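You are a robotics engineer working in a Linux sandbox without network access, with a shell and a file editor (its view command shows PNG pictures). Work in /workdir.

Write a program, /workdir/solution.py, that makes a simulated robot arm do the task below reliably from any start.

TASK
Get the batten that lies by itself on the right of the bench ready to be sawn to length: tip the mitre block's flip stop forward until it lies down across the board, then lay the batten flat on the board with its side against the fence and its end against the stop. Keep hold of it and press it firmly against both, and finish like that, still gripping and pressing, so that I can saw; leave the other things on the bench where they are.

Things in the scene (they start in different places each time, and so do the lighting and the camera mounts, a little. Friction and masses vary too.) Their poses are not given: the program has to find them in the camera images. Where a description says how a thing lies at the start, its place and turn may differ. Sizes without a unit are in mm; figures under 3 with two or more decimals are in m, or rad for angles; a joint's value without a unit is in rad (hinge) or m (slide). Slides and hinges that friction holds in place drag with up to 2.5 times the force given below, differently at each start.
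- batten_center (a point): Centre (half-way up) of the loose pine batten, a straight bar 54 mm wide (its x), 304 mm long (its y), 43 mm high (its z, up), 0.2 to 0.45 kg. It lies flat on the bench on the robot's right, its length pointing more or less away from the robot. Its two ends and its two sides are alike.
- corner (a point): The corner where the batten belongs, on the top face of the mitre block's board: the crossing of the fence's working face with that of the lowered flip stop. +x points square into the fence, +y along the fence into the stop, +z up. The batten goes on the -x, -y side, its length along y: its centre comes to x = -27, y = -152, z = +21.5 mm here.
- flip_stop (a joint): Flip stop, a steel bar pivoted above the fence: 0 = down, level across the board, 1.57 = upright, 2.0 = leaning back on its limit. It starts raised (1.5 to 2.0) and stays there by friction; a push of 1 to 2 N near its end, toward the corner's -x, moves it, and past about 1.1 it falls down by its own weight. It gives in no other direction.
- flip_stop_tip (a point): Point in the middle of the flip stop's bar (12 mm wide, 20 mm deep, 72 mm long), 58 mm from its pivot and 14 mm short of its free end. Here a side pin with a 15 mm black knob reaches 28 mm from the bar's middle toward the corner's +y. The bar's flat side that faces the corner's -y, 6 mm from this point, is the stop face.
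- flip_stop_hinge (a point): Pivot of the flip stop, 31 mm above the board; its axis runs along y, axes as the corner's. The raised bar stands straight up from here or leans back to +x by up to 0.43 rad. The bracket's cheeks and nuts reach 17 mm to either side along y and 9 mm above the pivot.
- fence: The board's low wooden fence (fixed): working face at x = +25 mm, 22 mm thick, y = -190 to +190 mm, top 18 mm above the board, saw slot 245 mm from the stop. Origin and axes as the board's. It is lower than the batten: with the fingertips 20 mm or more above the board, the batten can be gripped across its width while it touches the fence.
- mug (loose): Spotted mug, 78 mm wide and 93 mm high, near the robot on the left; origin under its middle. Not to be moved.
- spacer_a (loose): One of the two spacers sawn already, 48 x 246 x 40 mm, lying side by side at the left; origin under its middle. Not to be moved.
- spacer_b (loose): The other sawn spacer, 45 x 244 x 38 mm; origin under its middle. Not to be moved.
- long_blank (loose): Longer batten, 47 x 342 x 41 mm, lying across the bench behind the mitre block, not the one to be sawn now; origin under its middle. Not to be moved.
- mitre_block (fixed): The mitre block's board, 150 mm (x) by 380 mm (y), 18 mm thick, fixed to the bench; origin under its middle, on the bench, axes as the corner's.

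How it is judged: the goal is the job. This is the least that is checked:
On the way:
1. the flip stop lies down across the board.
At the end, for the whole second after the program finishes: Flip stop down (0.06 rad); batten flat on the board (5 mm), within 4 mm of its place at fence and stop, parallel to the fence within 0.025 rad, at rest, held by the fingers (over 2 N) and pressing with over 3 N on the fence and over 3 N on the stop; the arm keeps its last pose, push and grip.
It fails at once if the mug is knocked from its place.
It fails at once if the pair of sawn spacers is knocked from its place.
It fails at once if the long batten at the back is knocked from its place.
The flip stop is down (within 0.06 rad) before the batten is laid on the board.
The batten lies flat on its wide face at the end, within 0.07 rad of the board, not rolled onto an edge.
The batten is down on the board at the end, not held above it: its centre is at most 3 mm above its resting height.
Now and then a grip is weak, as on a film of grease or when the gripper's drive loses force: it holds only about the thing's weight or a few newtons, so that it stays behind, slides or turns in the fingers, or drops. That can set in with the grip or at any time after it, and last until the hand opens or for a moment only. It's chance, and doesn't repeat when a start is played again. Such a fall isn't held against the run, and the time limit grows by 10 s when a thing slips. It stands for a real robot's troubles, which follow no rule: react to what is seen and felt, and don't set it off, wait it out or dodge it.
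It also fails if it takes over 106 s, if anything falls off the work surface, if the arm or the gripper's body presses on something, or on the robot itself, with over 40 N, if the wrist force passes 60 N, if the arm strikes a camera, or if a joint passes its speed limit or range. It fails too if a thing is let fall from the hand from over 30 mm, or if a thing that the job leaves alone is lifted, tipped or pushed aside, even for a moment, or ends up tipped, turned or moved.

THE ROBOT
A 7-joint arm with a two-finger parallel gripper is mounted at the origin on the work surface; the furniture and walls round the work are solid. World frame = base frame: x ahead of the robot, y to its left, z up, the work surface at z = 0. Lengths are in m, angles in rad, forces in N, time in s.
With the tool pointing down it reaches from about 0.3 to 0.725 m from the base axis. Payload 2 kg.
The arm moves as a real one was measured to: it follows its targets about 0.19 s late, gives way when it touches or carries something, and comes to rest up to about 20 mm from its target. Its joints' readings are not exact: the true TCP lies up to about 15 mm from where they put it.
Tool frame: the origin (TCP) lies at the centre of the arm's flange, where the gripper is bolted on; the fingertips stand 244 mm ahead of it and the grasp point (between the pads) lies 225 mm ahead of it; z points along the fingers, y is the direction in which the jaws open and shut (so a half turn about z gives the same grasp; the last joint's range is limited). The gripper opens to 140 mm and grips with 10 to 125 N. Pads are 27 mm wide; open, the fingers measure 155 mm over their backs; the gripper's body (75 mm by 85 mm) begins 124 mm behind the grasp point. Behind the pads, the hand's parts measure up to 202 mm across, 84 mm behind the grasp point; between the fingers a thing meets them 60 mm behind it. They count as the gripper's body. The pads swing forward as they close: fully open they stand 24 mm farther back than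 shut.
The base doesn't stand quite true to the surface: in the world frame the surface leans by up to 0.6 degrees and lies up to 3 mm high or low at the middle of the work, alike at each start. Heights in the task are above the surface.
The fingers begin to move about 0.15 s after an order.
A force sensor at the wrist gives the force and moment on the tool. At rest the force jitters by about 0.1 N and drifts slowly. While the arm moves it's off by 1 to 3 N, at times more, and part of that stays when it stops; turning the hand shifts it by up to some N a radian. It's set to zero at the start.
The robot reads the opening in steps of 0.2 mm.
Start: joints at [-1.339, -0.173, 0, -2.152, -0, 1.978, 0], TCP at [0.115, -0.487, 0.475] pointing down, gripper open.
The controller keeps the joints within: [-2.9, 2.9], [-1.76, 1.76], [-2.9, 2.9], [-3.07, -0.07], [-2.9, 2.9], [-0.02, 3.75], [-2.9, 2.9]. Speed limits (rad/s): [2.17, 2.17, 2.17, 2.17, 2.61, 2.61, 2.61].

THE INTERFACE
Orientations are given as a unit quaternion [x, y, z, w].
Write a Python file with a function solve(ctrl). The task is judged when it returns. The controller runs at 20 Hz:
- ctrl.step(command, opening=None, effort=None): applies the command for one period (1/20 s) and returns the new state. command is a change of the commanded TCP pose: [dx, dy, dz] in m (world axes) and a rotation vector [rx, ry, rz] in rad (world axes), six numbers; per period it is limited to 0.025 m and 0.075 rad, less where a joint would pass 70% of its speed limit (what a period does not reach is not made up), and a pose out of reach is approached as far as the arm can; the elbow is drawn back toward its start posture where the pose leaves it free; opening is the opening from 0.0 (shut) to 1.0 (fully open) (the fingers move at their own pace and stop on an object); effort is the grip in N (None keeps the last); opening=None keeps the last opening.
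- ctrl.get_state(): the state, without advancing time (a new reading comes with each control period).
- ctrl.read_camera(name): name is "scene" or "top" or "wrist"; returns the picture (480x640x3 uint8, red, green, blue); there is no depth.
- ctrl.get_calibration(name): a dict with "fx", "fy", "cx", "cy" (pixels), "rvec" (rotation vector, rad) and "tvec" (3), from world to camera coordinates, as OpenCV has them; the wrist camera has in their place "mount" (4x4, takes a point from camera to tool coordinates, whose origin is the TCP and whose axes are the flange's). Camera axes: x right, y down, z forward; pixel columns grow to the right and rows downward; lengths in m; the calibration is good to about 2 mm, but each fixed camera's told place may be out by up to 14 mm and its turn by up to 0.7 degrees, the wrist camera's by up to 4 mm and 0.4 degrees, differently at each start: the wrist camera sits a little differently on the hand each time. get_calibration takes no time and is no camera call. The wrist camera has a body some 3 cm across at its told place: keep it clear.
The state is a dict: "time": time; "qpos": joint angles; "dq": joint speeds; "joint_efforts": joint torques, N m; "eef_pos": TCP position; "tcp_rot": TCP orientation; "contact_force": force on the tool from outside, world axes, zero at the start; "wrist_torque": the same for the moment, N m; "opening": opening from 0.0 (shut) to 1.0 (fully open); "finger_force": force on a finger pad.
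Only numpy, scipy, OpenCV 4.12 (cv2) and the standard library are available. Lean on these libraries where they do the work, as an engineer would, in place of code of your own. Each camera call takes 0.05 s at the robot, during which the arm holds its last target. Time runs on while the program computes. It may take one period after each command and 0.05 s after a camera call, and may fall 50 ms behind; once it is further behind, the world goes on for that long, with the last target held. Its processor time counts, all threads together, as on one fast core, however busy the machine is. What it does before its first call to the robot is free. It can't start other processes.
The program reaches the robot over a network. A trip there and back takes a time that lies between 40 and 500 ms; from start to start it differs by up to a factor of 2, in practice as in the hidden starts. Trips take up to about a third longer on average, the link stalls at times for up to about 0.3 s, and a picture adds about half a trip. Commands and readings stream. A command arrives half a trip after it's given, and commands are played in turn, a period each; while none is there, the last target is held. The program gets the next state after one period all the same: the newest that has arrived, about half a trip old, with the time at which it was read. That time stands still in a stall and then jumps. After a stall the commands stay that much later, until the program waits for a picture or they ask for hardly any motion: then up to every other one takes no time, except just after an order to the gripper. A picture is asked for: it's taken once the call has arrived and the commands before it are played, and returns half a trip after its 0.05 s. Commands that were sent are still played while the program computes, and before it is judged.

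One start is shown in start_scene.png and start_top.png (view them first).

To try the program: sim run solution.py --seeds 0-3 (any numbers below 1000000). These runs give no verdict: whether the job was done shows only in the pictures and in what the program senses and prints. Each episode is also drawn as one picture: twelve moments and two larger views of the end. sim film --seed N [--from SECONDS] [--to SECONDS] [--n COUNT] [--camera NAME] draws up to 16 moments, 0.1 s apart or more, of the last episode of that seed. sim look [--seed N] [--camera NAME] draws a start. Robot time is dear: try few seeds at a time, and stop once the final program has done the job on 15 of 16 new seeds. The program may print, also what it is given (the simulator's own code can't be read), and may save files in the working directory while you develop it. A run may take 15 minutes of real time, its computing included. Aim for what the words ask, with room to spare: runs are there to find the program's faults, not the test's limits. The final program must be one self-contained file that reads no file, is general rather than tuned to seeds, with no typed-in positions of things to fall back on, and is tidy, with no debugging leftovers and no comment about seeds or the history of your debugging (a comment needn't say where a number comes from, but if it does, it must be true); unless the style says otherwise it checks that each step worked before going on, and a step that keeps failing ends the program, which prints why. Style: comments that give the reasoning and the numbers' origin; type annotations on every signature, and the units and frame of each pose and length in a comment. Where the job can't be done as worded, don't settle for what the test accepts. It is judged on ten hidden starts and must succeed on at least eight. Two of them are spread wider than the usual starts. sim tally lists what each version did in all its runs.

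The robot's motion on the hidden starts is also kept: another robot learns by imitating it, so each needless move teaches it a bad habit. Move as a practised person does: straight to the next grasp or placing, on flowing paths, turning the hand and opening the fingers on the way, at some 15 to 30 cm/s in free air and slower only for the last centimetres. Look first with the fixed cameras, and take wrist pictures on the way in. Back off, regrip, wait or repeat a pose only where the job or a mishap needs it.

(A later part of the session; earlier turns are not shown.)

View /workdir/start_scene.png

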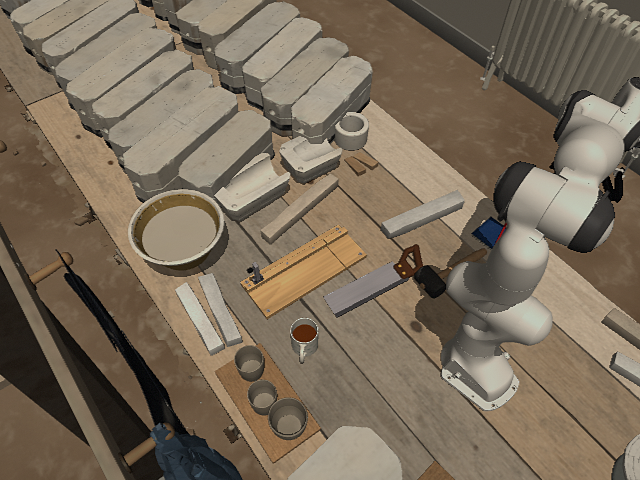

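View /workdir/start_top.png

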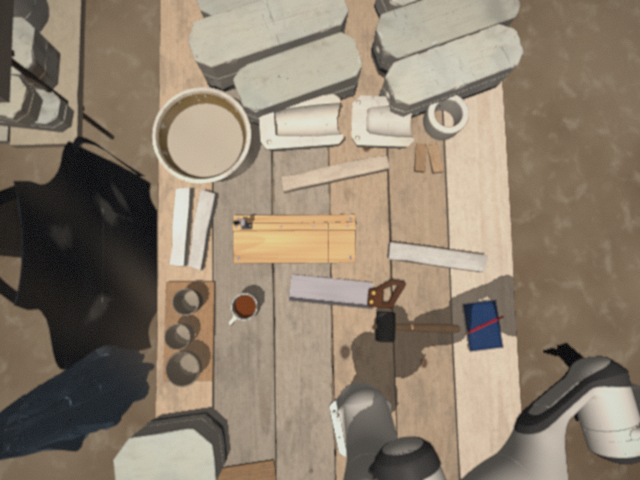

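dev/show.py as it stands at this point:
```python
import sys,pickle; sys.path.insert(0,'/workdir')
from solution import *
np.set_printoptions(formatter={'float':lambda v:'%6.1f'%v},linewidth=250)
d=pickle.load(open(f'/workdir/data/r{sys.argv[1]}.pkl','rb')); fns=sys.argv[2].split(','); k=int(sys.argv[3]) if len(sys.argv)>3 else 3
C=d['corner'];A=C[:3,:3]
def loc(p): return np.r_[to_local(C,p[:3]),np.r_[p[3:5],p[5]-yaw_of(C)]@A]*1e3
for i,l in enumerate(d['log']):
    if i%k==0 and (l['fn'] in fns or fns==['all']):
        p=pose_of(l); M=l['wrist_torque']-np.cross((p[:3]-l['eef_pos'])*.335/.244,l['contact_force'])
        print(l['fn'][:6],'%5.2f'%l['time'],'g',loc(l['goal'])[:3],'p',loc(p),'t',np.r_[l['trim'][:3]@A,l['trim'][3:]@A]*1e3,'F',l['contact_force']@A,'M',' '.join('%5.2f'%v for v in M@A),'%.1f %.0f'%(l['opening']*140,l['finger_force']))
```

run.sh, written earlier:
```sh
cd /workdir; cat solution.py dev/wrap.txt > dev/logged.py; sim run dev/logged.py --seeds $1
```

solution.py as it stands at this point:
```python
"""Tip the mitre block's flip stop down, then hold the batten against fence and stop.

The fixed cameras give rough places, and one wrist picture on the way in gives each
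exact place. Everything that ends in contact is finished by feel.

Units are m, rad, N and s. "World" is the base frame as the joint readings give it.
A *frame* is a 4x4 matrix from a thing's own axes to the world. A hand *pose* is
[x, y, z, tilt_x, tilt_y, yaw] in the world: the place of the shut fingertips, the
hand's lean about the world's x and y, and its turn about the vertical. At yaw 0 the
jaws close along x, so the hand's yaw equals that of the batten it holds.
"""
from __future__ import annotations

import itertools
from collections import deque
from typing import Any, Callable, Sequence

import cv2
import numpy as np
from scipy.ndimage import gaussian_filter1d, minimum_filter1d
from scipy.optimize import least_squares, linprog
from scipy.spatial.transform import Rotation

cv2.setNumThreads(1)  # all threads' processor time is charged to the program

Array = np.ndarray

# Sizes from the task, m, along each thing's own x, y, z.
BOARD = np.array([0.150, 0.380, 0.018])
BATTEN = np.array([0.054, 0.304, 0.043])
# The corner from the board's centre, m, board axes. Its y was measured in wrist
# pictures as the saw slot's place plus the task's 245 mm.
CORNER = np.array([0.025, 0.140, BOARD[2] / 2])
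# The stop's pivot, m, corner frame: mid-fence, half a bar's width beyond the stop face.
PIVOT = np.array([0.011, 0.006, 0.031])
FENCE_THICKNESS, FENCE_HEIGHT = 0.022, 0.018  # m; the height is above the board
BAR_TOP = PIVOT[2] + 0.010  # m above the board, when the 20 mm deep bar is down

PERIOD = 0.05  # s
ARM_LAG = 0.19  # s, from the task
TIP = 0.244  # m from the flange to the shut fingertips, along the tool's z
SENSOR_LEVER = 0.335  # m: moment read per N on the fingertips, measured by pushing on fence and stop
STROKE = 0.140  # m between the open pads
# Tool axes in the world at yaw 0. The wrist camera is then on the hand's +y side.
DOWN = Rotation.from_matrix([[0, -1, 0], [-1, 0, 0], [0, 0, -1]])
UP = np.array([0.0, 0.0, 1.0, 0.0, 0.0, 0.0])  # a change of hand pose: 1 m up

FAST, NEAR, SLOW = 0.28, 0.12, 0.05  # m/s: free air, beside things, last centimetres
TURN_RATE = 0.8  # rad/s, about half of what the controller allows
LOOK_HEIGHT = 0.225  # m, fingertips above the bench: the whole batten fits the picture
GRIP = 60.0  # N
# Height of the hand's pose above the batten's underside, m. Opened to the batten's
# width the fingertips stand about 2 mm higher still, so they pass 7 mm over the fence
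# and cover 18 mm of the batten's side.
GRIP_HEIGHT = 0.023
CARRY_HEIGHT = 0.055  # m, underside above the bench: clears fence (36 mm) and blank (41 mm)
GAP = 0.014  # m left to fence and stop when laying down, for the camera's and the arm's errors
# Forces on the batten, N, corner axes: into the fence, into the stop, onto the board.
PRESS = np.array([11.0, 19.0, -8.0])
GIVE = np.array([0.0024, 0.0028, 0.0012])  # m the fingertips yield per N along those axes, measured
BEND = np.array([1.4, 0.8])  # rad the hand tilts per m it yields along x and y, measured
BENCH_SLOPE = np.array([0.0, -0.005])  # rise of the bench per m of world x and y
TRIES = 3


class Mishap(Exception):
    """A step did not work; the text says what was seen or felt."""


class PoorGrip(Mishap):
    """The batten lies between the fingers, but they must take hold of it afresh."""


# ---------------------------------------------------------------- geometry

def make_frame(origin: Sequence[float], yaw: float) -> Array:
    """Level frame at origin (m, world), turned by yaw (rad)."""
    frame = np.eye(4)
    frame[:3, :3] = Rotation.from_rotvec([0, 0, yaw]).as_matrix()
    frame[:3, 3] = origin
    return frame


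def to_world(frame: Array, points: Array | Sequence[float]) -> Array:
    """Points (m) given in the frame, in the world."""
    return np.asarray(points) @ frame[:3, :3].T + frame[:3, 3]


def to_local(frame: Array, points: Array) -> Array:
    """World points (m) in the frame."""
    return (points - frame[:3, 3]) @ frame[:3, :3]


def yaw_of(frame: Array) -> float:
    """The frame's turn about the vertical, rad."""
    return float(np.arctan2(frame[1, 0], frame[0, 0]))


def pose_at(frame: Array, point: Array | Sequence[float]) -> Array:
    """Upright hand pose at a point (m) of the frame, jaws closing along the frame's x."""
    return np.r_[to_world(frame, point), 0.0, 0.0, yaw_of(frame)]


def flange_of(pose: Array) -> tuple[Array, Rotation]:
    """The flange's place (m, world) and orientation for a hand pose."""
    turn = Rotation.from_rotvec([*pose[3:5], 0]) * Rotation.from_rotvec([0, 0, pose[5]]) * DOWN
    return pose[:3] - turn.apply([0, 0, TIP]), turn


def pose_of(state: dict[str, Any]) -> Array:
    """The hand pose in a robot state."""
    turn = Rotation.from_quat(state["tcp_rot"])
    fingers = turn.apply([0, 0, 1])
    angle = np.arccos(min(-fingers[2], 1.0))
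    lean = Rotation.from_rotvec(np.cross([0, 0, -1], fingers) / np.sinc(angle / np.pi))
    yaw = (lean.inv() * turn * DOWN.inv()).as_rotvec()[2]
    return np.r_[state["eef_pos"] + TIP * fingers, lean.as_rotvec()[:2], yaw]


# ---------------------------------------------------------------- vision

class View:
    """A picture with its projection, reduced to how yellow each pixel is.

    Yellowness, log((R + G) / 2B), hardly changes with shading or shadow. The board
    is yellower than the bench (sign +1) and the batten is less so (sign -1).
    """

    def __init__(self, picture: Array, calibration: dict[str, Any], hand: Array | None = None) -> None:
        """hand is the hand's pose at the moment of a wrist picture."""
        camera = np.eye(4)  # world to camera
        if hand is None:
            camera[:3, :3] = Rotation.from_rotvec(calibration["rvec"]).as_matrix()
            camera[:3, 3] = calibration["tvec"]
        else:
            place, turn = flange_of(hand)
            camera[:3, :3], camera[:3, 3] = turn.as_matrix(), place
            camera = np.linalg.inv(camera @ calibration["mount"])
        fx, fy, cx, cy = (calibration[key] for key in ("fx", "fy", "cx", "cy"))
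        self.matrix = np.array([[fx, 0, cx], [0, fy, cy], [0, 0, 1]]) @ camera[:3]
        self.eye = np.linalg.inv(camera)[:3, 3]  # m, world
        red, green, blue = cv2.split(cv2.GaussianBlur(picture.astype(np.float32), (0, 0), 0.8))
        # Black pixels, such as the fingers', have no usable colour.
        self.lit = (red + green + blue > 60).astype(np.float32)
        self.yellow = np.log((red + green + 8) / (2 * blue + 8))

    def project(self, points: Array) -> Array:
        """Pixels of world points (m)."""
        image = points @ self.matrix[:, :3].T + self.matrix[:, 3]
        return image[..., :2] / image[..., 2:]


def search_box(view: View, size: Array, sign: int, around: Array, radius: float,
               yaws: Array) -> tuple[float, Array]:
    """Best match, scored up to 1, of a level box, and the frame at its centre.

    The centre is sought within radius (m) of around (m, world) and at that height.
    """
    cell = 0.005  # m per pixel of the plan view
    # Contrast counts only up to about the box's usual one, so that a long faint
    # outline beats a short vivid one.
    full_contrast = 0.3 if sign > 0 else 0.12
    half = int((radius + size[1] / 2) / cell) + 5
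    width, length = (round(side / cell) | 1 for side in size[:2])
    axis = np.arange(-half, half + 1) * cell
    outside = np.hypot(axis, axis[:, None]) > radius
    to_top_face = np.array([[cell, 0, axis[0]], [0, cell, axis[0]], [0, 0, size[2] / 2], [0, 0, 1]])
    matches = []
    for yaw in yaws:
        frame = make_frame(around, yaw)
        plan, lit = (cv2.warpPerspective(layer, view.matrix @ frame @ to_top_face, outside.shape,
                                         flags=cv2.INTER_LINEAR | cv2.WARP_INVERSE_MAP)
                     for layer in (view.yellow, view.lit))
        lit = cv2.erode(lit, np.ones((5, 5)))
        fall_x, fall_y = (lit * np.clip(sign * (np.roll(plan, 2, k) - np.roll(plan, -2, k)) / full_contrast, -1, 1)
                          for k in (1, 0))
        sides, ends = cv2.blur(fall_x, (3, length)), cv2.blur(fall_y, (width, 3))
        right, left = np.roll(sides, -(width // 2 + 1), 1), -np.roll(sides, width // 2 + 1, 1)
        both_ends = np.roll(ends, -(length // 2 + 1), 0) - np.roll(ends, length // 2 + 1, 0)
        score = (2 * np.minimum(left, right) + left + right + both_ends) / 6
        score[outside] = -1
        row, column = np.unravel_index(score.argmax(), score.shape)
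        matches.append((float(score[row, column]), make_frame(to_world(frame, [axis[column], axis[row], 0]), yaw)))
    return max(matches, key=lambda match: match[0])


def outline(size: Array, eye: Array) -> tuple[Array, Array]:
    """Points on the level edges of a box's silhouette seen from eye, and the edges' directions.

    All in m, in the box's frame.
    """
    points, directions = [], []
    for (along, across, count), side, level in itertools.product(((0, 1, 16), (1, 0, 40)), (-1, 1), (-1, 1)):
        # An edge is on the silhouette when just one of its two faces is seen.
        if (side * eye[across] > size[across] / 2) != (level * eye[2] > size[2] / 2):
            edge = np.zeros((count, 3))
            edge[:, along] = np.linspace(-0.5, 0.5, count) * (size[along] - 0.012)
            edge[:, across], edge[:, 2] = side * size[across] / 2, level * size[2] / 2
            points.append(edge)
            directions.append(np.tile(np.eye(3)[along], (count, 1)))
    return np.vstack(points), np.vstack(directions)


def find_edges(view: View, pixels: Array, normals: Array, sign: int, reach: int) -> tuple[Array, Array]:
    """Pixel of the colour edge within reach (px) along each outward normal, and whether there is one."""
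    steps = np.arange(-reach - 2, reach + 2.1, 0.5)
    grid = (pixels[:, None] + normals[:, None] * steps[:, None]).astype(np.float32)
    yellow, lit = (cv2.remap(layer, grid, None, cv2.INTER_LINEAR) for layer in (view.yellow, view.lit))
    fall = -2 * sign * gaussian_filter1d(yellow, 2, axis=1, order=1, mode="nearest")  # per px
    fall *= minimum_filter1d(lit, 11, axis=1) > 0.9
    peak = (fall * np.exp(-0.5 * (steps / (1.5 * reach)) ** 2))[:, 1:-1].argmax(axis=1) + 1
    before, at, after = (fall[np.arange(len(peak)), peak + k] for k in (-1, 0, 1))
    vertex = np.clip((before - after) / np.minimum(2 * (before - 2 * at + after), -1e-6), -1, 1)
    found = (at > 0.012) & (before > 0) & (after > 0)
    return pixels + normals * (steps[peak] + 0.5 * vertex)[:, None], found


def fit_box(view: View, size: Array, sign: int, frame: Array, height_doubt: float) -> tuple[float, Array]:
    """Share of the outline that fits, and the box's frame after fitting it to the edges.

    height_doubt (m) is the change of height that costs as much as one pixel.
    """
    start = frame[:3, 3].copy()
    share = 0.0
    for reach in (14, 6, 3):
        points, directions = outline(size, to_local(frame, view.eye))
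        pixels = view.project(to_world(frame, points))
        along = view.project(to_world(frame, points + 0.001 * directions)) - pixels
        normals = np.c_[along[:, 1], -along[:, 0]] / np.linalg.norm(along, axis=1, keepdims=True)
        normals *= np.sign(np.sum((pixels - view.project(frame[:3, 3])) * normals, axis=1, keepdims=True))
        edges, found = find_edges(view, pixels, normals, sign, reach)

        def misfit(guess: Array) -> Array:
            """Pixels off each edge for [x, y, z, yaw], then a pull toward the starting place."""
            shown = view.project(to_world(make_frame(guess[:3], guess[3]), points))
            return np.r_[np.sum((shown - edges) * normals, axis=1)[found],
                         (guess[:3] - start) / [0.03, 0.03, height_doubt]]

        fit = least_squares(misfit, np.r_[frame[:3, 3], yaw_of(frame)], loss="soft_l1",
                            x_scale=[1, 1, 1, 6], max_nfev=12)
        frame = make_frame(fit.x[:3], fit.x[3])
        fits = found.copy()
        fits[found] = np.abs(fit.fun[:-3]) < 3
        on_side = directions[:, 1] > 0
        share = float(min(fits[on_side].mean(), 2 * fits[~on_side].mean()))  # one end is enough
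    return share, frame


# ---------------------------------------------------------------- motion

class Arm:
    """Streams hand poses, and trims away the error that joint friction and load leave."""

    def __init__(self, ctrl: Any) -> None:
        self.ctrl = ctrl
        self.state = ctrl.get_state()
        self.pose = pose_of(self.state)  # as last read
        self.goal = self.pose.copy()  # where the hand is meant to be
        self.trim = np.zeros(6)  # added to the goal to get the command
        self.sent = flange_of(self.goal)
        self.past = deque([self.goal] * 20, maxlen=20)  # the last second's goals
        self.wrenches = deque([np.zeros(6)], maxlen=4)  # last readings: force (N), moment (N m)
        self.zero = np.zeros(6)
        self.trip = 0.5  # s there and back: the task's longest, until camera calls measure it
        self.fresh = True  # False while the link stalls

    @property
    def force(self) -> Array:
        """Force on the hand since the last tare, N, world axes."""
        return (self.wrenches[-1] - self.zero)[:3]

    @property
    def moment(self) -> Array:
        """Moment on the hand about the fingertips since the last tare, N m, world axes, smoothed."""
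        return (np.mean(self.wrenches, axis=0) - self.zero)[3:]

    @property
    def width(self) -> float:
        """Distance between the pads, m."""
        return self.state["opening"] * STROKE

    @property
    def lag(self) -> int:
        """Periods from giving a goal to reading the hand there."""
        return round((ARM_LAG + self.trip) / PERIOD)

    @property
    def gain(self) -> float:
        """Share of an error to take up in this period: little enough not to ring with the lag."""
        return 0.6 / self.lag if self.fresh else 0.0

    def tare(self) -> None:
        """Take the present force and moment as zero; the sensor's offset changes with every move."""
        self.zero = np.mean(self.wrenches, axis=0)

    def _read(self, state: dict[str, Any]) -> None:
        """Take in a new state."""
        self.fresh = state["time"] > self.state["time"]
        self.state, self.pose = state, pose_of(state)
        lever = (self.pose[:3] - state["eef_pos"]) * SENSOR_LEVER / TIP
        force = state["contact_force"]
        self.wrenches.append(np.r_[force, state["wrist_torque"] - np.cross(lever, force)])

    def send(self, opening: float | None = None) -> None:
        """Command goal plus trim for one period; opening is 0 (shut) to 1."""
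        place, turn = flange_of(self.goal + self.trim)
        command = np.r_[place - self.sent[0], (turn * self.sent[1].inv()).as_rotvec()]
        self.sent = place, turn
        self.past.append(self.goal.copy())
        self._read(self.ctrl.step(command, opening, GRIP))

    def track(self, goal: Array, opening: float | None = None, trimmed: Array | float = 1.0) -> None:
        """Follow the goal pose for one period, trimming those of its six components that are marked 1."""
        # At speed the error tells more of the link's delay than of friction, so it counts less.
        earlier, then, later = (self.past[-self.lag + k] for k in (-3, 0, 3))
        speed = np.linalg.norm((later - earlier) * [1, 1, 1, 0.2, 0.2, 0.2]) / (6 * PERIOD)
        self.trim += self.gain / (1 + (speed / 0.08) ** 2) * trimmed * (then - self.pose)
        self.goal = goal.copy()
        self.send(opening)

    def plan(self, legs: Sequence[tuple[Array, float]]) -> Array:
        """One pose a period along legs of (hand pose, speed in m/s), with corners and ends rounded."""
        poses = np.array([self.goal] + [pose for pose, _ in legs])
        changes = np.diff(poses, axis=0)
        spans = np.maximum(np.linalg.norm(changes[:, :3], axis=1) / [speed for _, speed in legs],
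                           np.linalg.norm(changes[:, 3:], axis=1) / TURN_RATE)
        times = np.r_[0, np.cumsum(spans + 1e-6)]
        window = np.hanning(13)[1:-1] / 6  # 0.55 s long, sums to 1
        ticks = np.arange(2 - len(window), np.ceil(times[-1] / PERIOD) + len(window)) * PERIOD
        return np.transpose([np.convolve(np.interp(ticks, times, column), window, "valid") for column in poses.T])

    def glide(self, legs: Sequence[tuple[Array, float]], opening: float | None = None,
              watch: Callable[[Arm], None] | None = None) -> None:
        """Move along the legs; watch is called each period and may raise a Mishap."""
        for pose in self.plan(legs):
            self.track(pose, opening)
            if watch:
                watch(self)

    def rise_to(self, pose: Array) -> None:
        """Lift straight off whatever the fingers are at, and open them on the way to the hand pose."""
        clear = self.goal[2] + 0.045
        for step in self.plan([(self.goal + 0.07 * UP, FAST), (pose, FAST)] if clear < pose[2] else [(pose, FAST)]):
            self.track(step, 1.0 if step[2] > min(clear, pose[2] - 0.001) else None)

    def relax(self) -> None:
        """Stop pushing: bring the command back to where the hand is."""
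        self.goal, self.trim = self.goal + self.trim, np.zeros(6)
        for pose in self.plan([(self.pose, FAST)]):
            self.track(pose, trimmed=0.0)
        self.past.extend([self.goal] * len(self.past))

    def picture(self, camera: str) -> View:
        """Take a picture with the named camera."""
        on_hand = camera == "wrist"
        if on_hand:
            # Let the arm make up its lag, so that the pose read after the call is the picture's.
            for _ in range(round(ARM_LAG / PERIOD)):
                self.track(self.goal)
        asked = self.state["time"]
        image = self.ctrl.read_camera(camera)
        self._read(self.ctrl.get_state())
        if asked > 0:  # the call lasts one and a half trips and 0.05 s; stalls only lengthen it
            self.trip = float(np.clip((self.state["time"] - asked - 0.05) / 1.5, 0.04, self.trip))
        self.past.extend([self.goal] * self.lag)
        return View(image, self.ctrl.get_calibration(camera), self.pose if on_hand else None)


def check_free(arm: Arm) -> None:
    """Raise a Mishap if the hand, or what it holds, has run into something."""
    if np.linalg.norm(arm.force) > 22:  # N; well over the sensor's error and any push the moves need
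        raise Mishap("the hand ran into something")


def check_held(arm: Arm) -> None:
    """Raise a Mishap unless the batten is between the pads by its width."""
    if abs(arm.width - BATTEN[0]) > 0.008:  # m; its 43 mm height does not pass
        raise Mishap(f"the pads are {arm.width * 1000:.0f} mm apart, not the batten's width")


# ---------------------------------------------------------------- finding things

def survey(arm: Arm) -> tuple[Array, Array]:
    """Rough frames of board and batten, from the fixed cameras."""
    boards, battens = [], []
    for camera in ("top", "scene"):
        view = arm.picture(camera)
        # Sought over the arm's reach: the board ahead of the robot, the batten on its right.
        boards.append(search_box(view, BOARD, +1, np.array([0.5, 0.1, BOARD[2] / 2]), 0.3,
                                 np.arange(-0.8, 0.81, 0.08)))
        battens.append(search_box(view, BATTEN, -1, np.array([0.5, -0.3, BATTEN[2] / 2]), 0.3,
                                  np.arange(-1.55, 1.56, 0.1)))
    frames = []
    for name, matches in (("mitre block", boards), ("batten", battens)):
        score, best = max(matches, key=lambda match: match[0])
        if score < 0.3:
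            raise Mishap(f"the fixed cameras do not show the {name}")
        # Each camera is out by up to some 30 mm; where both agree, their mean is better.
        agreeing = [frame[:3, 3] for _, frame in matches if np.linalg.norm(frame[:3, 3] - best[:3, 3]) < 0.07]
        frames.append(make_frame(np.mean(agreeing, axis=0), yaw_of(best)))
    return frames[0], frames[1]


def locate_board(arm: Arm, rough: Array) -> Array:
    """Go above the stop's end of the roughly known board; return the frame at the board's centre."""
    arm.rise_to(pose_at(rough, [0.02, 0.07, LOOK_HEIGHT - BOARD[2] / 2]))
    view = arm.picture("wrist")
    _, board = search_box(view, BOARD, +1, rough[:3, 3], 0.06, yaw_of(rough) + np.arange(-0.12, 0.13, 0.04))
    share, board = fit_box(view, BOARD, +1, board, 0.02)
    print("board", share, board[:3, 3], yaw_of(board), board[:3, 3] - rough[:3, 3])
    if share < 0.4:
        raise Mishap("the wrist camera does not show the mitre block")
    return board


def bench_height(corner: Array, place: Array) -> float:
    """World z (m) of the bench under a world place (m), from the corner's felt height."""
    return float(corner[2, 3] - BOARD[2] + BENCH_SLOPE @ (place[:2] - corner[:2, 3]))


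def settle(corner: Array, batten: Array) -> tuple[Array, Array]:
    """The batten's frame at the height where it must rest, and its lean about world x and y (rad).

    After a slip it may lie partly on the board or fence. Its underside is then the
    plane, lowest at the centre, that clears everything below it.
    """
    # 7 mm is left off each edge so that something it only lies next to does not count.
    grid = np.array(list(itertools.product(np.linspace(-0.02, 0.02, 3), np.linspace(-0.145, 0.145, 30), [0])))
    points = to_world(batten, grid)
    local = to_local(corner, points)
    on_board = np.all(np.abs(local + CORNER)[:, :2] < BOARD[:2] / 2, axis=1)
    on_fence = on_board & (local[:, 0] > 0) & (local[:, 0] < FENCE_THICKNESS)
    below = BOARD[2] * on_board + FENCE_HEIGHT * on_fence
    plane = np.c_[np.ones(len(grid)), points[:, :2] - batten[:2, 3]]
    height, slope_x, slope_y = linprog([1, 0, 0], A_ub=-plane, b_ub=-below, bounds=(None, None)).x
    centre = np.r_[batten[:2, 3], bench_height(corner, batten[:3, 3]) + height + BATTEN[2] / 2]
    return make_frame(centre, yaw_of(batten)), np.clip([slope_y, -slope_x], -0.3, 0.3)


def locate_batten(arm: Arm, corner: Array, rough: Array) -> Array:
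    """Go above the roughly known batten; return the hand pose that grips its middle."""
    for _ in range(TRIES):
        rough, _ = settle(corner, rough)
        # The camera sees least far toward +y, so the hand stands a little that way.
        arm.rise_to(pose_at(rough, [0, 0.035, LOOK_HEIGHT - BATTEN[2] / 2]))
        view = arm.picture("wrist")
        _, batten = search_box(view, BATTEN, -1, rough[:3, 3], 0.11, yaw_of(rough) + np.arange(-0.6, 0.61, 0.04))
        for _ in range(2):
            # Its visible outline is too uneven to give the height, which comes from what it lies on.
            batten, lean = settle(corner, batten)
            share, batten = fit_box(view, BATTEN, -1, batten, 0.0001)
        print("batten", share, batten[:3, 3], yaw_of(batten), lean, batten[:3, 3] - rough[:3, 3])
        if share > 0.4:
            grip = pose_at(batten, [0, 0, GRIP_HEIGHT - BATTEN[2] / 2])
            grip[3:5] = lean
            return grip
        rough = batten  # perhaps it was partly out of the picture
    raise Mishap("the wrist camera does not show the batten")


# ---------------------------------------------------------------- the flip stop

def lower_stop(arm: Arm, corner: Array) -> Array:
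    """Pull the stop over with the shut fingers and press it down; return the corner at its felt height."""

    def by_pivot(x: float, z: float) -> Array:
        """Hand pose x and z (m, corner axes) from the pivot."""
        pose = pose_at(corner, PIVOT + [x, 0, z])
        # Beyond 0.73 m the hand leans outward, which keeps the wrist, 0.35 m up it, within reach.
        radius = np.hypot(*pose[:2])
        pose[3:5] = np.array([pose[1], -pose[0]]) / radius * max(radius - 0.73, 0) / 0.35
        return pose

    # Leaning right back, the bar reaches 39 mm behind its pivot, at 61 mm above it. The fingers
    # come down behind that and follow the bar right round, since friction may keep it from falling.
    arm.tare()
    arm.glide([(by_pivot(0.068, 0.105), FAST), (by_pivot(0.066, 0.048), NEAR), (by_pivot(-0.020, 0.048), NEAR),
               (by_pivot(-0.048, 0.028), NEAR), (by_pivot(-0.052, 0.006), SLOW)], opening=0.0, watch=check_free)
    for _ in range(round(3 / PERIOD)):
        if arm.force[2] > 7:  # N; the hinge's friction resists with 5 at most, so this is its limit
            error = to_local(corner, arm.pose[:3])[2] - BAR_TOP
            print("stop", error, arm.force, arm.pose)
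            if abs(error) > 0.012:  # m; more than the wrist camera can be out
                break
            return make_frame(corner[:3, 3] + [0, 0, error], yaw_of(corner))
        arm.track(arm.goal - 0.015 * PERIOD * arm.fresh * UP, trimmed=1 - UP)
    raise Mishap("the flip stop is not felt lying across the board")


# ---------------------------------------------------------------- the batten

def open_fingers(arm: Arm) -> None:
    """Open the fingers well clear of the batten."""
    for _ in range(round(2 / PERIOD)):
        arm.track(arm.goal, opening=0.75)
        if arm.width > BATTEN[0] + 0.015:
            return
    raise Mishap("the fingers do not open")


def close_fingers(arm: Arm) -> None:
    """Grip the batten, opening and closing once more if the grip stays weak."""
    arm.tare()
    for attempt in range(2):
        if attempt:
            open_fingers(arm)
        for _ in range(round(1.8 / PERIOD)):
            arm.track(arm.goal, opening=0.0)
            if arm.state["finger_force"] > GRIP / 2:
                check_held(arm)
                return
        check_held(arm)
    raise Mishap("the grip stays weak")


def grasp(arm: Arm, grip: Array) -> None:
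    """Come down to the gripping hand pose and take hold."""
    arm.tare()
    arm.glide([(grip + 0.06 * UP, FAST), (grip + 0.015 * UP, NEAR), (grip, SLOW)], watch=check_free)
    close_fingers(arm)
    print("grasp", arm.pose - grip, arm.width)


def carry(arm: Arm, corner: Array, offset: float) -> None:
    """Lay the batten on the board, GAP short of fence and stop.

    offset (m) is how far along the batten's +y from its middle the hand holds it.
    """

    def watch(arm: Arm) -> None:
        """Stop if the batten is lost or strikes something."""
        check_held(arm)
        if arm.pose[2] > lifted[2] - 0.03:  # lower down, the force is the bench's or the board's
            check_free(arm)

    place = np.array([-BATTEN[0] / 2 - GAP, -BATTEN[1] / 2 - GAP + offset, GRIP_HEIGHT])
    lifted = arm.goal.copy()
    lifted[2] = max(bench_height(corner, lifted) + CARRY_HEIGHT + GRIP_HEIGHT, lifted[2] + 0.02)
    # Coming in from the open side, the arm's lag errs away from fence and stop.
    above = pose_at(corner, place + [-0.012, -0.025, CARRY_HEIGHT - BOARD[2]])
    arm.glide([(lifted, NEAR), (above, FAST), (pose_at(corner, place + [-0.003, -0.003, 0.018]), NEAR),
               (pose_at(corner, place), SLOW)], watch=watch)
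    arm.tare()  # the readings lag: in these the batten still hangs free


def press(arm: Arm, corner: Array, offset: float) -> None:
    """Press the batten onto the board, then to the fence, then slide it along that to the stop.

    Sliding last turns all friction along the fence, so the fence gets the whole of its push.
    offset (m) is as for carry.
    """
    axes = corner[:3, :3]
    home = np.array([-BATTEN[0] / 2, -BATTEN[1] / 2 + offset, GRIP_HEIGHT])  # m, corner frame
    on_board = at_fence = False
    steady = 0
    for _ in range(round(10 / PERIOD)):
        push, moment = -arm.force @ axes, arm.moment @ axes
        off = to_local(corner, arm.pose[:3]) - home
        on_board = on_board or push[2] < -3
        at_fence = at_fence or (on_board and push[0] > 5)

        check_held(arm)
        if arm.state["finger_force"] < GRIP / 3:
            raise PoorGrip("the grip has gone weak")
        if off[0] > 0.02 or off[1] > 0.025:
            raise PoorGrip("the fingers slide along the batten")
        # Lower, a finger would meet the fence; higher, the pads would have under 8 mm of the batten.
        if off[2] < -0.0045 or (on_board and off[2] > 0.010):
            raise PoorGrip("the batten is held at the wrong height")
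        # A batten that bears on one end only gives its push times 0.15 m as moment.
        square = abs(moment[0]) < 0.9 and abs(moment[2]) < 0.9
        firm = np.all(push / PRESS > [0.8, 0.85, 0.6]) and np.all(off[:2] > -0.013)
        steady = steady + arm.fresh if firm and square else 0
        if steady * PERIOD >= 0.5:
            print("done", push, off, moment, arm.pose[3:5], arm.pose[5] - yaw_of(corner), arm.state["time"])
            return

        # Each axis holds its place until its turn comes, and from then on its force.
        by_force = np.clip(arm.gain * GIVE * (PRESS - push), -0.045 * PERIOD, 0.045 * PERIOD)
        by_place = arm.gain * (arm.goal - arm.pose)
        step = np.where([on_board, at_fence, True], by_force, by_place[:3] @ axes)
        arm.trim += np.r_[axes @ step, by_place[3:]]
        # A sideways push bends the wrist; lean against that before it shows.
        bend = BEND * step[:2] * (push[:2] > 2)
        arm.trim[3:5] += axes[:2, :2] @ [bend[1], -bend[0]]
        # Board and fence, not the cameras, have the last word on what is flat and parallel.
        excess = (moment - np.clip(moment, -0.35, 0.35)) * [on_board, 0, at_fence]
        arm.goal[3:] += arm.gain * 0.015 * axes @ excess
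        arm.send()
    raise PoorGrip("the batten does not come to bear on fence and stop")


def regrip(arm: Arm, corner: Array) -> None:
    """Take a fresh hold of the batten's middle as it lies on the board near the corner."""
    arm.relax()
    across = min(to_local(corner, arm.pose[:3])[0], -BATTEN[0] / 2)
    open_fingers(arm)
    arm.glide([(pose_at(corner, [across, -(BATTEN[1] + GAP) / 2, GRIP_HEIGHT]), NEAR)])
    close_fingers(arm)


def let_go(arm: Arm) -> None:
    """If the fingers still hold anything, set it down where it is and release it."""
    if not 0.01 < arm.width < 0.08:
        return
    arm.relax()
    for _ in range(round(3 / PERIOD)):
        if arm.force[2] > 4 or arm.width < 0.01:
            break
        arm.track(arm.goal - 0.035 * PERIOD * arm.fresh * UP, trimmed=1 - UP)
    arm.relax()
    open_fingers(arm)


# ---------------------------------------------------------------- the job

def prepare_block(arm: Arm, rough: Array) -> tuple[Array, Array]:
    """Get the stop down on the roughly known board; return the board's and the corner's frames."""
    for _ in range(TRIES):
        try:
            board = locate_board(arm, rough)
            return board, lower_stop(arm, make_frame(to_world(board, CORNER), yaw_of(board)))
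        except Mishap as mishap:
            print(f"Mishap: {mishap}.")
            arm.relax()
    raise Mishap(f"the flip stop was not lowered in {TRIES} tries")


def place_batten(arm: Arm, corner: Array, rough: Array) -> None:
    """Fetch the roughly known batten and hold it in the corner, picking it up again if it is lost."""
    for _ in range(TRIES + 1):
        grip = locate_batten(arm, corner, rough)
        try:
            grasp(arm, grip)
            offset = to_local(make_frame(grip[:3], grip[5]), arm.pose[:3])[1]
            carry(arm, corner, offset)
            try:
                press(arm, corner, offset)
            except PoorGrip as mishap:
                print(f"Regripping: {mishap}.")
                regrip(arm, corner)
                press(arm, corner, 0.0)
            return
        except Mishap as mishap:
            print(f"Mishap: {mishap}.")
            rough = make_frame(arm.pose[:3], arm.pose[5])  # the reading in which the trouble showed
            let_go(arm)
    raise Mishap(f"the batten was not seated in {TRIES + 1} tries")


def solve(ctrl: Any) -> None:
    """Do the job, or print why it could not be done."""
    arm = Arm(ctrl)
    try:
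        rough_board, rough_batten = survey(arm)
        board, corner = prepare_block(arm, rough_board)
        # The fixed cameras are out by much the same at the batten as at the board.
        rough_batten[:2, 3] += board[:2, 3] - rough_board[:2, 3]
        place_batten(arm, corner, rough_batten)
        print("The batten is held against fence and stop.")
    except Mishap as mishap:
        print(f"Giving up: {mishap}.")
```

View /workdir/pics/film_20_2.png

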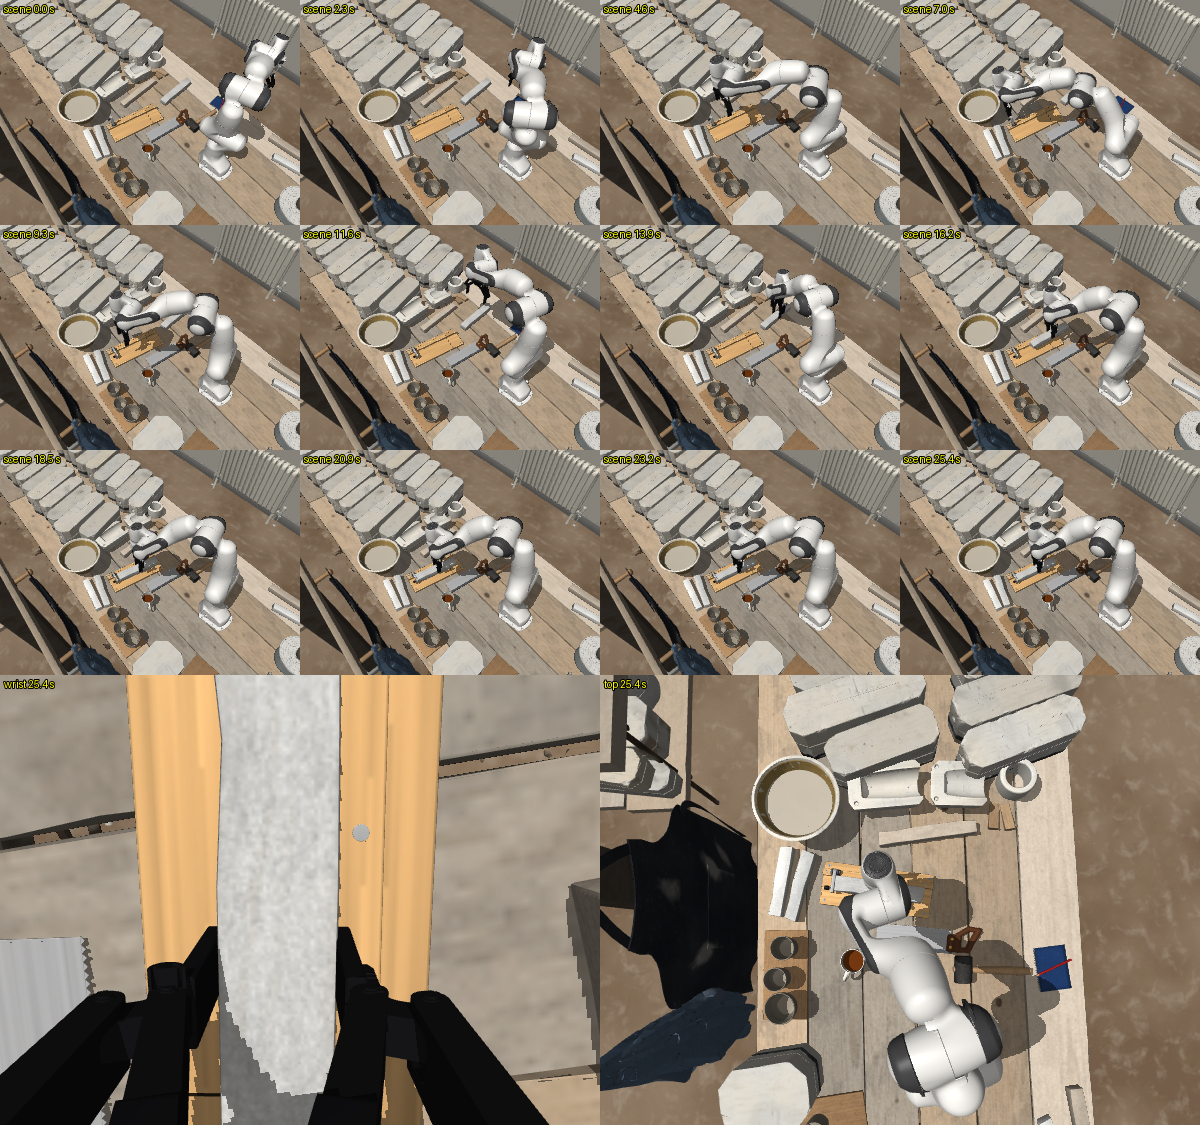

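```bash
cd /workdir; python3 - <<'E'
s=open('solution.py').read()
def rep(a,b):
    global s
    assert s.count(a)==1,a
    s=s.replace(a,b)
def between(a,b,new):
    global s
    i=s.index(a); j=s.index(b,i); s=s[:i]+new+s[j:]
rep("BENCH_SLOPE = np.array([0.0, -0.005])  # rise of the bench per m of world x and y\n","")
between("def bench_height","def settle","")
rep("bench_height(corner, batten[:3, 3]) + height","corner[2, 3] - BOARD[2] + height")
rep("bench_height(corner, lifted) + CARRY","corner[2, 3] - BOARD[2] + CARRY")
rep("frame: Array, height_doubt: float)","frame: Array, free_height: bool)")
rep("    height_doubt (m) is the change of height that costs as much as one pixel.\n","    Unless free_height is set, the box stays at the given frame's height.\n")
between("        def misfit","        fits = found","""        def moved(guess: Array) -> Array:
            \"\"\"The frame for [x, y, z, yaw] (m, rad, world).\"\"\"
            return make_frame([*guess[:2], guess[2] if free_height else start[2]], guess[3])

        def misfit(guess: Array) -> Array:
            \"\"\"Pixels off each edge, then a slight pull (1 px per 30 mm) toward the starting place.\"\"\"
            shown = view.project(to_world(moved(guess), points))
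            return np.r_[np.sum((shown - edges) * normals, axis=1)[found], (guess[:3] - start) / 0.03]

        fit = least_squares(misfit, np.r_[frame[:3, 3], yaw_of(frame)], loss="soft_l1",
                            x_scale=[1, 1, 1, 6], max_nfev=12)
        frame = moved(fit.x)
""")
rep("board, 0.02)","board, free_height=True)")
rep("batten, 0.0001)","batten, free_height=False)")
between("    arm.tare()\n    arm.glide([(by_pivot","    raise Mishap(\"the flip stop is not felt",'''    # The last leg aims through the lowered bar; the touch ends it.
    legs = [(by_pivot(0.068, 0.105), FAST), (by_pivot(0.066, 0.050), NEAR), (by_pivot(-0.020, 0.050), NEAR),
            (by_pivot(-0.048, 0.030), NEAR), (by_pivot(-0.052, -0.025), 0.035)]
    arm.tare()
    heights = deque([np.inf], maxlen=3)  # m, fingertips above the lowered bar's top as the camera put it
    for pose in arm.plan(legs):
        arm.track(pose, opening=0.0)
        check_free(arm)
        if arm.fresh:
            heights.append(to_local(corner, arm.pose[:3])[2] - BAR_TOP)
        # The hinge's friction resists with 5 N at most: stalled with more, the bar is on its limit.
        # 14 mm is twice the camera's largest error in height.
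        if arm.force[2] > 6 and np.ptp(heights) < 0.001 and abs(heights[-1]) < 0.014:
            print("stop", heights[-1], arm.force, arm.pose)
            return make_frame(corner[:3, 3] + [0, 0, heights[-1]], yaw_of(corner))
''')
rep("> 22:  # N; well over the sensor's error and any push the moves need","> 28:  # N; over the jolt of an intended touch, under half the wrist's limit")
rep("BEND = np.array([1.4, 0.8])  # rad the hand tilts per m it yields along x and y, measured","BEND = 1.3  # rad the hand tilts per m it yields sideways; measured 0.6 to 1.6")
rep("0.0028, 0.0012])  # m the fingertips yield per N along those axes, measured","0.0028, 0.0016])  # m the fingertips yield per N along those axes, roughly as measured")
rep('''        # A sideways push bends the wrist; lean against that before it shows.
        bend = BEND * step[:2] * (push[:2] > 2)
''','''        # What the fingertips fail to follow of a sideways step tilts the hand; lean against that at once.
        bend = BEND * (step - (off - before))[:2] * [on_board, at_fence]
''')
rep("        off = to_local(corner, arm.pose[:3]) - home\n","        before, off = off, to_local(corner, arm.pose[:3]) - home\n")
rep("    on_board = at_fence = False\n","    off = to_local(corner, arm.pose[:3]) - home\n    on_board = at_fence = False\n")
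rep("np.clip(moment, -0.35, 0.35)","np.clip(moment, -0.55, 0.55)")
rep("(pose_at(corner, place), SLOW)]","(pose_at(corner, place - [0, 0, 0.002]), SLOW)]")
rep("if steady * PERIOD >= 0.5","if steady * PERIOD >= 0.6")
open('solution.py','w').write(s)
E
bash dev/run.sh 6-9 | tee /tmp/o;  python3 dev/show.py $(grep -o 'tag [0-9]*' /tmp/o | cut -c5- | head -1) press,solve 3
```

```text
seed 6: ran (28.14 s, 0.12 s of it while the program computed)
  peaks (forces smoothed over 0.04 s; joint_speed as a share of its limit): {'wrist_N': 27.07, 'joint_speed': 0.45}
  printed:
    board 0.825 [0.5499 0.1975 0.016 ] -0.0744826546053905 [ 0.0135 -0.0125  0.007 ]
    stop -0.0003590533301431817 [-0.4302 -0.6843  6.4396] [ 0.5481  0.3452  0.0657 -0.007   0.0087 -0.0742]
    batten 0.775 [ 0.4631 -0.1971  0.0282] 0.04311667248783559 [-0.  0.] [-0.0142 -0.008   0.    ]
    grasp [ 0.0007 -0.0017 -0.0069 -0.0025  0.0016  0.0015] 0.051300000000000005
    Regripping: the batten is held at the wrong height.
    done [10.2802 21.6323 -9.8769] [-0.0069  0.0043 -0.0017] [ 0.4094 -0.1626  0.1571] [0.0086 0.0203] 0.007536892244189269 24.525
    The batten is held against fence and stop.
    tag 10022 trip 0.22226666666666783
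seed 7: ran (24.75 s, 0.11 s of it while the program computed)
  peaks (forces smoothed over 0.04 s; joint_speed as a share of its limit): {'wrist_N': 25.98, 'joint_speed': 0.44}
  printed:
    board 0.9 [0.5349 0.1817 0.0127] -0.13032623499314935 [ 0.0256 -0.016   0.0037]
    stop 0.0025880764631392647 [-0.6797 -1.3635  7.0052] [ 0.5411  0.328   0.0653 -0.0073  0.0004 -0.1313]
    batten 0.8375 [ 0.5849 -0.2034  0.0278] 0.06138602877640517 [-0.  0.] [-0.0021 -0.0106  0.    ]
    grasp [ 0.0022 -0.     -0.0012  0.0053  0.0027 -0.0011] 0.051072000000000006
    done [ 11.5803  19.1614 -12.2201] [-0.0047  0.0043 -0.0002] [0.4772 0.1261 0.2889] [0.0094 0.0113] -0.001417135102997874 21.0833
    The batten is held against fence and stop.
    tag 10593 trip 0.2778
seed 8: ran (25.63 s, 0.12 s of it while the program computed)
  peaks (forces smoothed over 0.04 s; joint_speed as a share of its limit): {'wrist_N': 25.17, 'joint_speed': 0.43}
  printed:
    board 0.9125 [0.5436 0.195  0.0136] 0.08766765846128824 [ 0.0086 -0.0006  0.0046]
    stop 0.0017427325984560801 [-1.2198 -0.8014  7.3637] [ 0.5186  0.3387  0.0654 -0.0087  0.0019  0.0838]
    batten 0.6875 [ 0.532  -0.2711  0.0279] -0.218491353536713 [-0.  0.] [-0.0101 -0.0101  0.    ]
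    grasp [ 0.0004  0.0005  0.0005  0.0089  0.0084 -0.0041] 0.051984
    done [ 12.5046  19.1934 -12.4871] [-0.0038  0.0043  0.0034] [0.3957 0.1276 0.3364] [0.0038 0.0181] 0.001495770477865463 21.825
    The batten is held against fence and stop.
    tag 12482 trip 0.3111333333333333
seed 9: ran (24.27 s, 0.12 s of it while the program computed)
  peaks (forces smoothed over 0.04 s; joint_speed as a share of its limit): {'wrist_N': 24.23, 'joint_speed': 0.42}
  printed:
    board 0.875 [0.535  0.1694 0.0126] 0.0870124259331594 [ 0.0144 -0.0176  0.0036]
    stop 0.002396855982005619 [-1.454  -1.4766  6.3752] [ 0.5081  0.3116  0.065  -0.0104  0.0035  0.0837]
    batten 0.8625 [ 0.6093 -0.3168  0.0275] -0.2899271108240893 [-0.  0.] [ 0.0009 -0.014   0.    ]
    grasp [ 0.0022  0.0007 -0.0011  0.0099  0.0005 -0.0035] 0.051072000000000006
    done [ 11.7812  19.2491 -10.9947] [-0.0046  0.0058 -0.    ] [0.0257 0.1072 0.3516] [0.0122 0.0168] 0.0020304641407318247 20.775
    The batten is held against fence and stop.
    tag 14246 trip 0.18886666666666693
seed 6 drawn, picture: /workdir/pics/film_24_6.png
seed 7 drawn, picture: /workdir/pics/film_24_7.png
seed 8 drawn, picture: /workdir/pics/film_24_8.png
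seed 9 drawn, picture: /workdir/pics/film_24_9.png
4 run
press 17.05 g [ -41.0 -167.7   21.0] p [ -54.4 -162.3   40.7   19.6   -4.2   22.0] t [   9.8   12.6    5.1    4.1  -14.7   -8.6] F [   0.1   -0.1   -4.2] M  0.11 -0.07 -0.01 51.3 63
press 17.33 g [ -41.0 -167.7   21.0] p [ -51.8 -159.8   25.8   12.5   11.7   15.5] t [  11.5   11.4    3.2    1.9  -16.0  -11.2] F [  -0.2    0.3   -4.7] M -0.09 -0.20 -0.01 51.3 63
press 17.49 g [ -41.0 -167.7   21.0] p [ -49.6 -158.9   20.6    9.5   15.0   11.8] t [  13.8    9.6    0.3   -0.7  -18.9  -14.4] F [   0.7    0.1   -4.4] M  0.00  0.10  0.00 51.3 63
press 17.63 g [ -41.0 -167.7   21.0] p [ -47.3 -159.0   18.3    7.2   15.8    8.9] t [  15.6    7.6   -2.7   -2.6  -22.4  -16.9] F [  -0.9   -0.0   -4.5] M  0.05 -0.24 -0.03 51.3 63
press 20.48 g [ -39.1 -159.0   23.0] p [ -42.9 -161.1   21.5   -2.2    4.2   -2.6] t [  -1.2    1.5    7.1   11.2    4.8   10.4] F [  -0.0   -0.2   -4.1] M  0.10 -0.11  0.01 51.1 64
press 20.62 g [ -39.1 -159.0   23.0] p [ -42.8 -161.5   21.5   -2.9    3.9   -3.0] t [  -0.4    2.0    2.7   11.8    3.9   11.0] F [  -0.2   -0.5   -4.1] M  0.22 -0.18  0.01 51.1 64
press 20.77 g [ -39.1 -159.0   23.0] p [ -42.7 -161.6   21.5   -3.4    3.8   -2.8] t [   0.4    2.6   -1.6   12.5    3.0   11.7] F [   0.4   -0.1   -3.5] M  0.24 -0.07 -0.00 51.1 64
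press 20.93 g [ -39.1 -159.0   23.0] p [ -42.7 -161.7   21.5   -4.0    3.5   -2.6] t [   1.3    3.2   -5.7   13.3    2.2   12.3] F [   0.2   -0.2   -3.4] M  0.28 -0.11 -0.02 51.1 63
press 21.08 g [ -39.1 -159.0   23.0] p [ -42.8 -161.8   21.3   -4.5    3.7   -2.5] t [   2.1    3.8   -9.8   14.2    1.4   12.9] F [  -0.4   -0.4   -1.4] M  0.30 -0.20 -0.00 51.1 64
press 21.23 g [ -39.1 -159.0   23.0] p [ -42.8 -161.8   21.3   -4.9    3.6   -2.4] t [   2.9    4.5  -13.1   15.3    0.6   13.4] F [  -0.6   -0.8    0.9] M  0.31 -0.14 -0.02 51.1 64
press 21.38 g [ -39.1 -159.0   23.0] p [ -42.8 -161.8   21.2   -5.0    3.7   -2.4] t [   3.7    5.1  -15.5   16.4   -0.2   14.0] F [  -1.1   -1.0    3.1] M  0.31 -0.12 -0.02 51.1 64
press 21.52 g [ -39.1 -159.0   23.0] p [ -42.9 -161.8   21.2   -5.0    3.8   -2.3] t [   7.2    5.7  -17.1   17.5   -5.3   14.5] F [  -1.8   -1.2    5.6] M  0.27 -0.18 -0.03 51.1 64
press 21.68 g [ -39.1 -159.0   23.0] p [ -42.9 -161.8   21.1   -4.8    3.9   -2.2] t [  11.9    6.3  -17.9   18.6  -12.2   15.0] F [  -2.0   -1.4    7.1] M  0.25 -0.15 -0.04 51.1 64
press 21.83 g [ -39.1 -159.0   23.0] p [ -42.9 -161.8   21.1   -4.6    4.1   -2.1] t [  16.4    6.9  -18.1   19.7  -19.1   15.5] F [  -2.3   -1.8    8.5] M  0.29 -0.13 -0.06 51.1 64
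press 21.98 g [ -39.1 -159.0   23.0] p [ -42.8 -161.7   21.1   -4.4    3.9   -2.1] t [  20.7    7.6  -17.8   20.7  -25.5   16.0] F [  -3.2   -1.9    8.9] M  0.33 -0.17 -0.05 51.1 65
press 22.13 g [ -39.1 -159.0   23.0] p [ -40.7 -161.1   20.9   -2.5   -1.5   -0.4] t [  24.5    8.1  -17.4   21.6  -29.2   16.3] F [  -3.9   -1.4   10.3] M  0.10 -0.32 -0.01 51.1 65
press 22.28 g [ -39.1 -159.0   23.0] p [ -37.2 -160.1   20.8   -0.2   -7.6    0.7] t [  28.2    8.5  -16.7   22.0  -29.8   16.3] F [  -3.8   -1.4   10.0] M  0.06 -0.25  0.01 51.1 65
press 22.42 g [ -39.1 -159.0   23.0] p [ -34.9 -159.5   20.8    0.6  -10.3    4.0] t [  31.5   10.9  -15.7   24.6  -27.1   16.0] F [  -5.5   -2.0   11.4] M  0.14 -0.05  0.20 51.1 65
press 22.58 g [ -39.1 -159.0   23.0] p [ -34.1 -159.4   20.8    0.5  -11.0    8.1] t [  33.8   17.7  -14.4   33.0  -26.6   14.7] F [  -8.4   -2.7   13.2] M  0.05 -0.05  0.12 51.1 65
press 22.74 g [ -39.1 -159.0   23.0] p [ -34.0 -159.4   20.9    0.4  -11.2    8.1] t [  34.8   24.4  -12.7   41.7  -25.1   12.8] F [ -10.2   -2.7   13.3] M  0.04 -0.05  0.13 51.1 65
press 22.88 g [ -39.1 -159.0   23.0] p [ -33.9 -159.3   20.9    0.1   -9.1    8.1] t [  34.8   31.2  -11.0   50.4  -22.6   11.0] F [ -11.4   -3.8   13.1] M  0.11 -0.37  0.15 51.1 65
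press 23.03 g [ -39.1 -159.0   23.0] p [ -33.8 -159.2   21.0   -0.4   -3.0    8.2] t [  34.3   37.9   -9.3   59.0  -20.2    9.2] F [ -11.7   -6.3   13.1] M  0.26 -0.33  0.22 51.1 65
press 23.18 g [ -39.1 -159.0   23.0] p [ -33.8 -159.1   21.1   -0.9    3.6    8.1] t [  33.7   44.7   -7.6   67.7  -19.1    7.3] F [ -11.5   -8.3   12.6] M  0.26 -0.26  0.29 51.1 65
press 23.33 g [ -39.1 -159.0   23.0] p [ -33.8 -157.5   21.3    1.4    9.3    7.2] t [  33.2   51.3   -6.1   75.5  -19.7    5.6] F [ -11.4   -8.5   11.8] M  0.23 -0.22  0.33 51.1 65
press 23.48 g [ -39.1 -159.0   23.0] p [ -33.8 -152.7   21.3    7.4   12.9    5.9] t [  32.8   58.0   -4.9   77.8  -21.7    4.1] F [ -10.7   -7.8   11.1] M  0.10 -0.12  0.32 51.1 65
press 23.63 g [ -39.1 -159.0   23.0] p [ -33.9 -148.3   21.0   11.4   15.8    5.8] t [  32.8   64.6   -4.1   77.0  -24.8    2.8] F [ -10.9  -11.2   11.9] M  0.25 -0.20  0.34 51.1 66
press 23.79 g [ -39.1 -159.0   23.0] p [ -33.9 -148.3   21.1   11.0   17.6    5.6] t [  32.8   69.1   -3.2   80.1  -28.5    1.5] F [ -10.3  -12.9   10.0] M  0.21 -0.22  0.39 51.1 66
press 23.93 g [ -39.1 -159.0   23.0] p [ -33.9 -148.1   21.1   10.5   18.7    5.8] t [  32.9   72.6   -2.6   82.0  -32.7    0.2] F [  -9.8  -15.6    9.6] M  0.26 -0.22  0.34 51.1 66
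press 24.07 g [ -39.1 -159.0   23.0] p [ -33.9 -147.9   21.2    9.8   20.4    6.1] t [  33.3   74.3   -2.1   81.6  -37.6   -1.1] F [  -9.5  -18.1    9.7] M  0.29 -0.20  0.30 51.1 66
press 24.23 g [ -39.1 -159.0   23.0] p [ -33.9 -147.8   21.2    8.5   21.6    6.6] t [  33.8   74.4   -1.6   79.6  -43.0   -2.6] F [  -9.7  -19.8    9.7] M  0.37 -0.21  0.23 51.1 66
press 24.38 g [ -39.1 -159.0   23.0] p [ -33.9 -147.8   21.3    7.8   21.3    7.0] t [  34.3   73.6   -1.1   76.5  -48.4   -4.1] F [  -9.5  -21.0    9.9] M  0.43 -0.13  0.18 51.1 66
press 24.52 g [ -39.1 -159.0   23.0] p [ -33.9 -147.7   21.3    7.1   20.9    7.5] t [  34.8   72.2   -0.5   72.9  -53.8   -5.7] F [  -9.8  -21.7   10.2] M  0.51 -0.13  0.11 51.1 66
solve 24.68 g [ -39.1 -159.0   23.0] p [ -33.9 -147.7   21.2    6.1   20.6    7.7] t [  34.8   72.2   -0.5   72.9  -53.8   -5.7] F [ -10.0  -21.8   10.8] M  0.48 -0.07  0.11 51.1 66
solve 24.83 g [ -39.1 -159.0   23.0] p [ -33.9 -147.7   21.2    5.2   20.2    7.5] t [  34.8   72.2   -0.5   72.9  -53.8   -5.7] F [ -10.4  -22.1   11.4] M  0.59 -0.11  0.18 51.1 66
solve 24.98 g [ -39.1 -159.0   23.0] p [ -33.9 -147.7   21.2    4.0   19.7    7.2] t [  34.8   72.2   -0.5   72.9  -53.8   -5.7] F [ -10.5  -22.3   12.0] M  0.78 -0.02  0.23 51.1 66
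solve 25.12 g [ -39.1 -159.0   23.0] p [ -33.9 -147.7   21.2    3.0   19.2    7.3] t [  34.8   72.2   -0.5   72.9  -53.8   -5.7] F [ -10.4  -22.2   12.2] M  0.78  0.03  0.23 51.1 66
solve 25.28 g [ -39.1 -159.0   23.0] p [ -33.8 -147.7   21.2    2.7   19.1    7.2] t [  34.8   72.2   -0.5   72.9  -53.8   -5.7] F [ -10.6  -22.3   12.2] M  0.84  0.01  0.22 51.1 66
solve 25.43 g [ -39.1 -159.0   23.0] p [ -33.8 -147.7   21.2    2.5   19.0    7.2] t [  34.8   72.2   -0.5   72.9  -53.8   -5.7] F [ -10.6  -22.0   12.2] M  0.77  0.01  0.22 51.1 66
```

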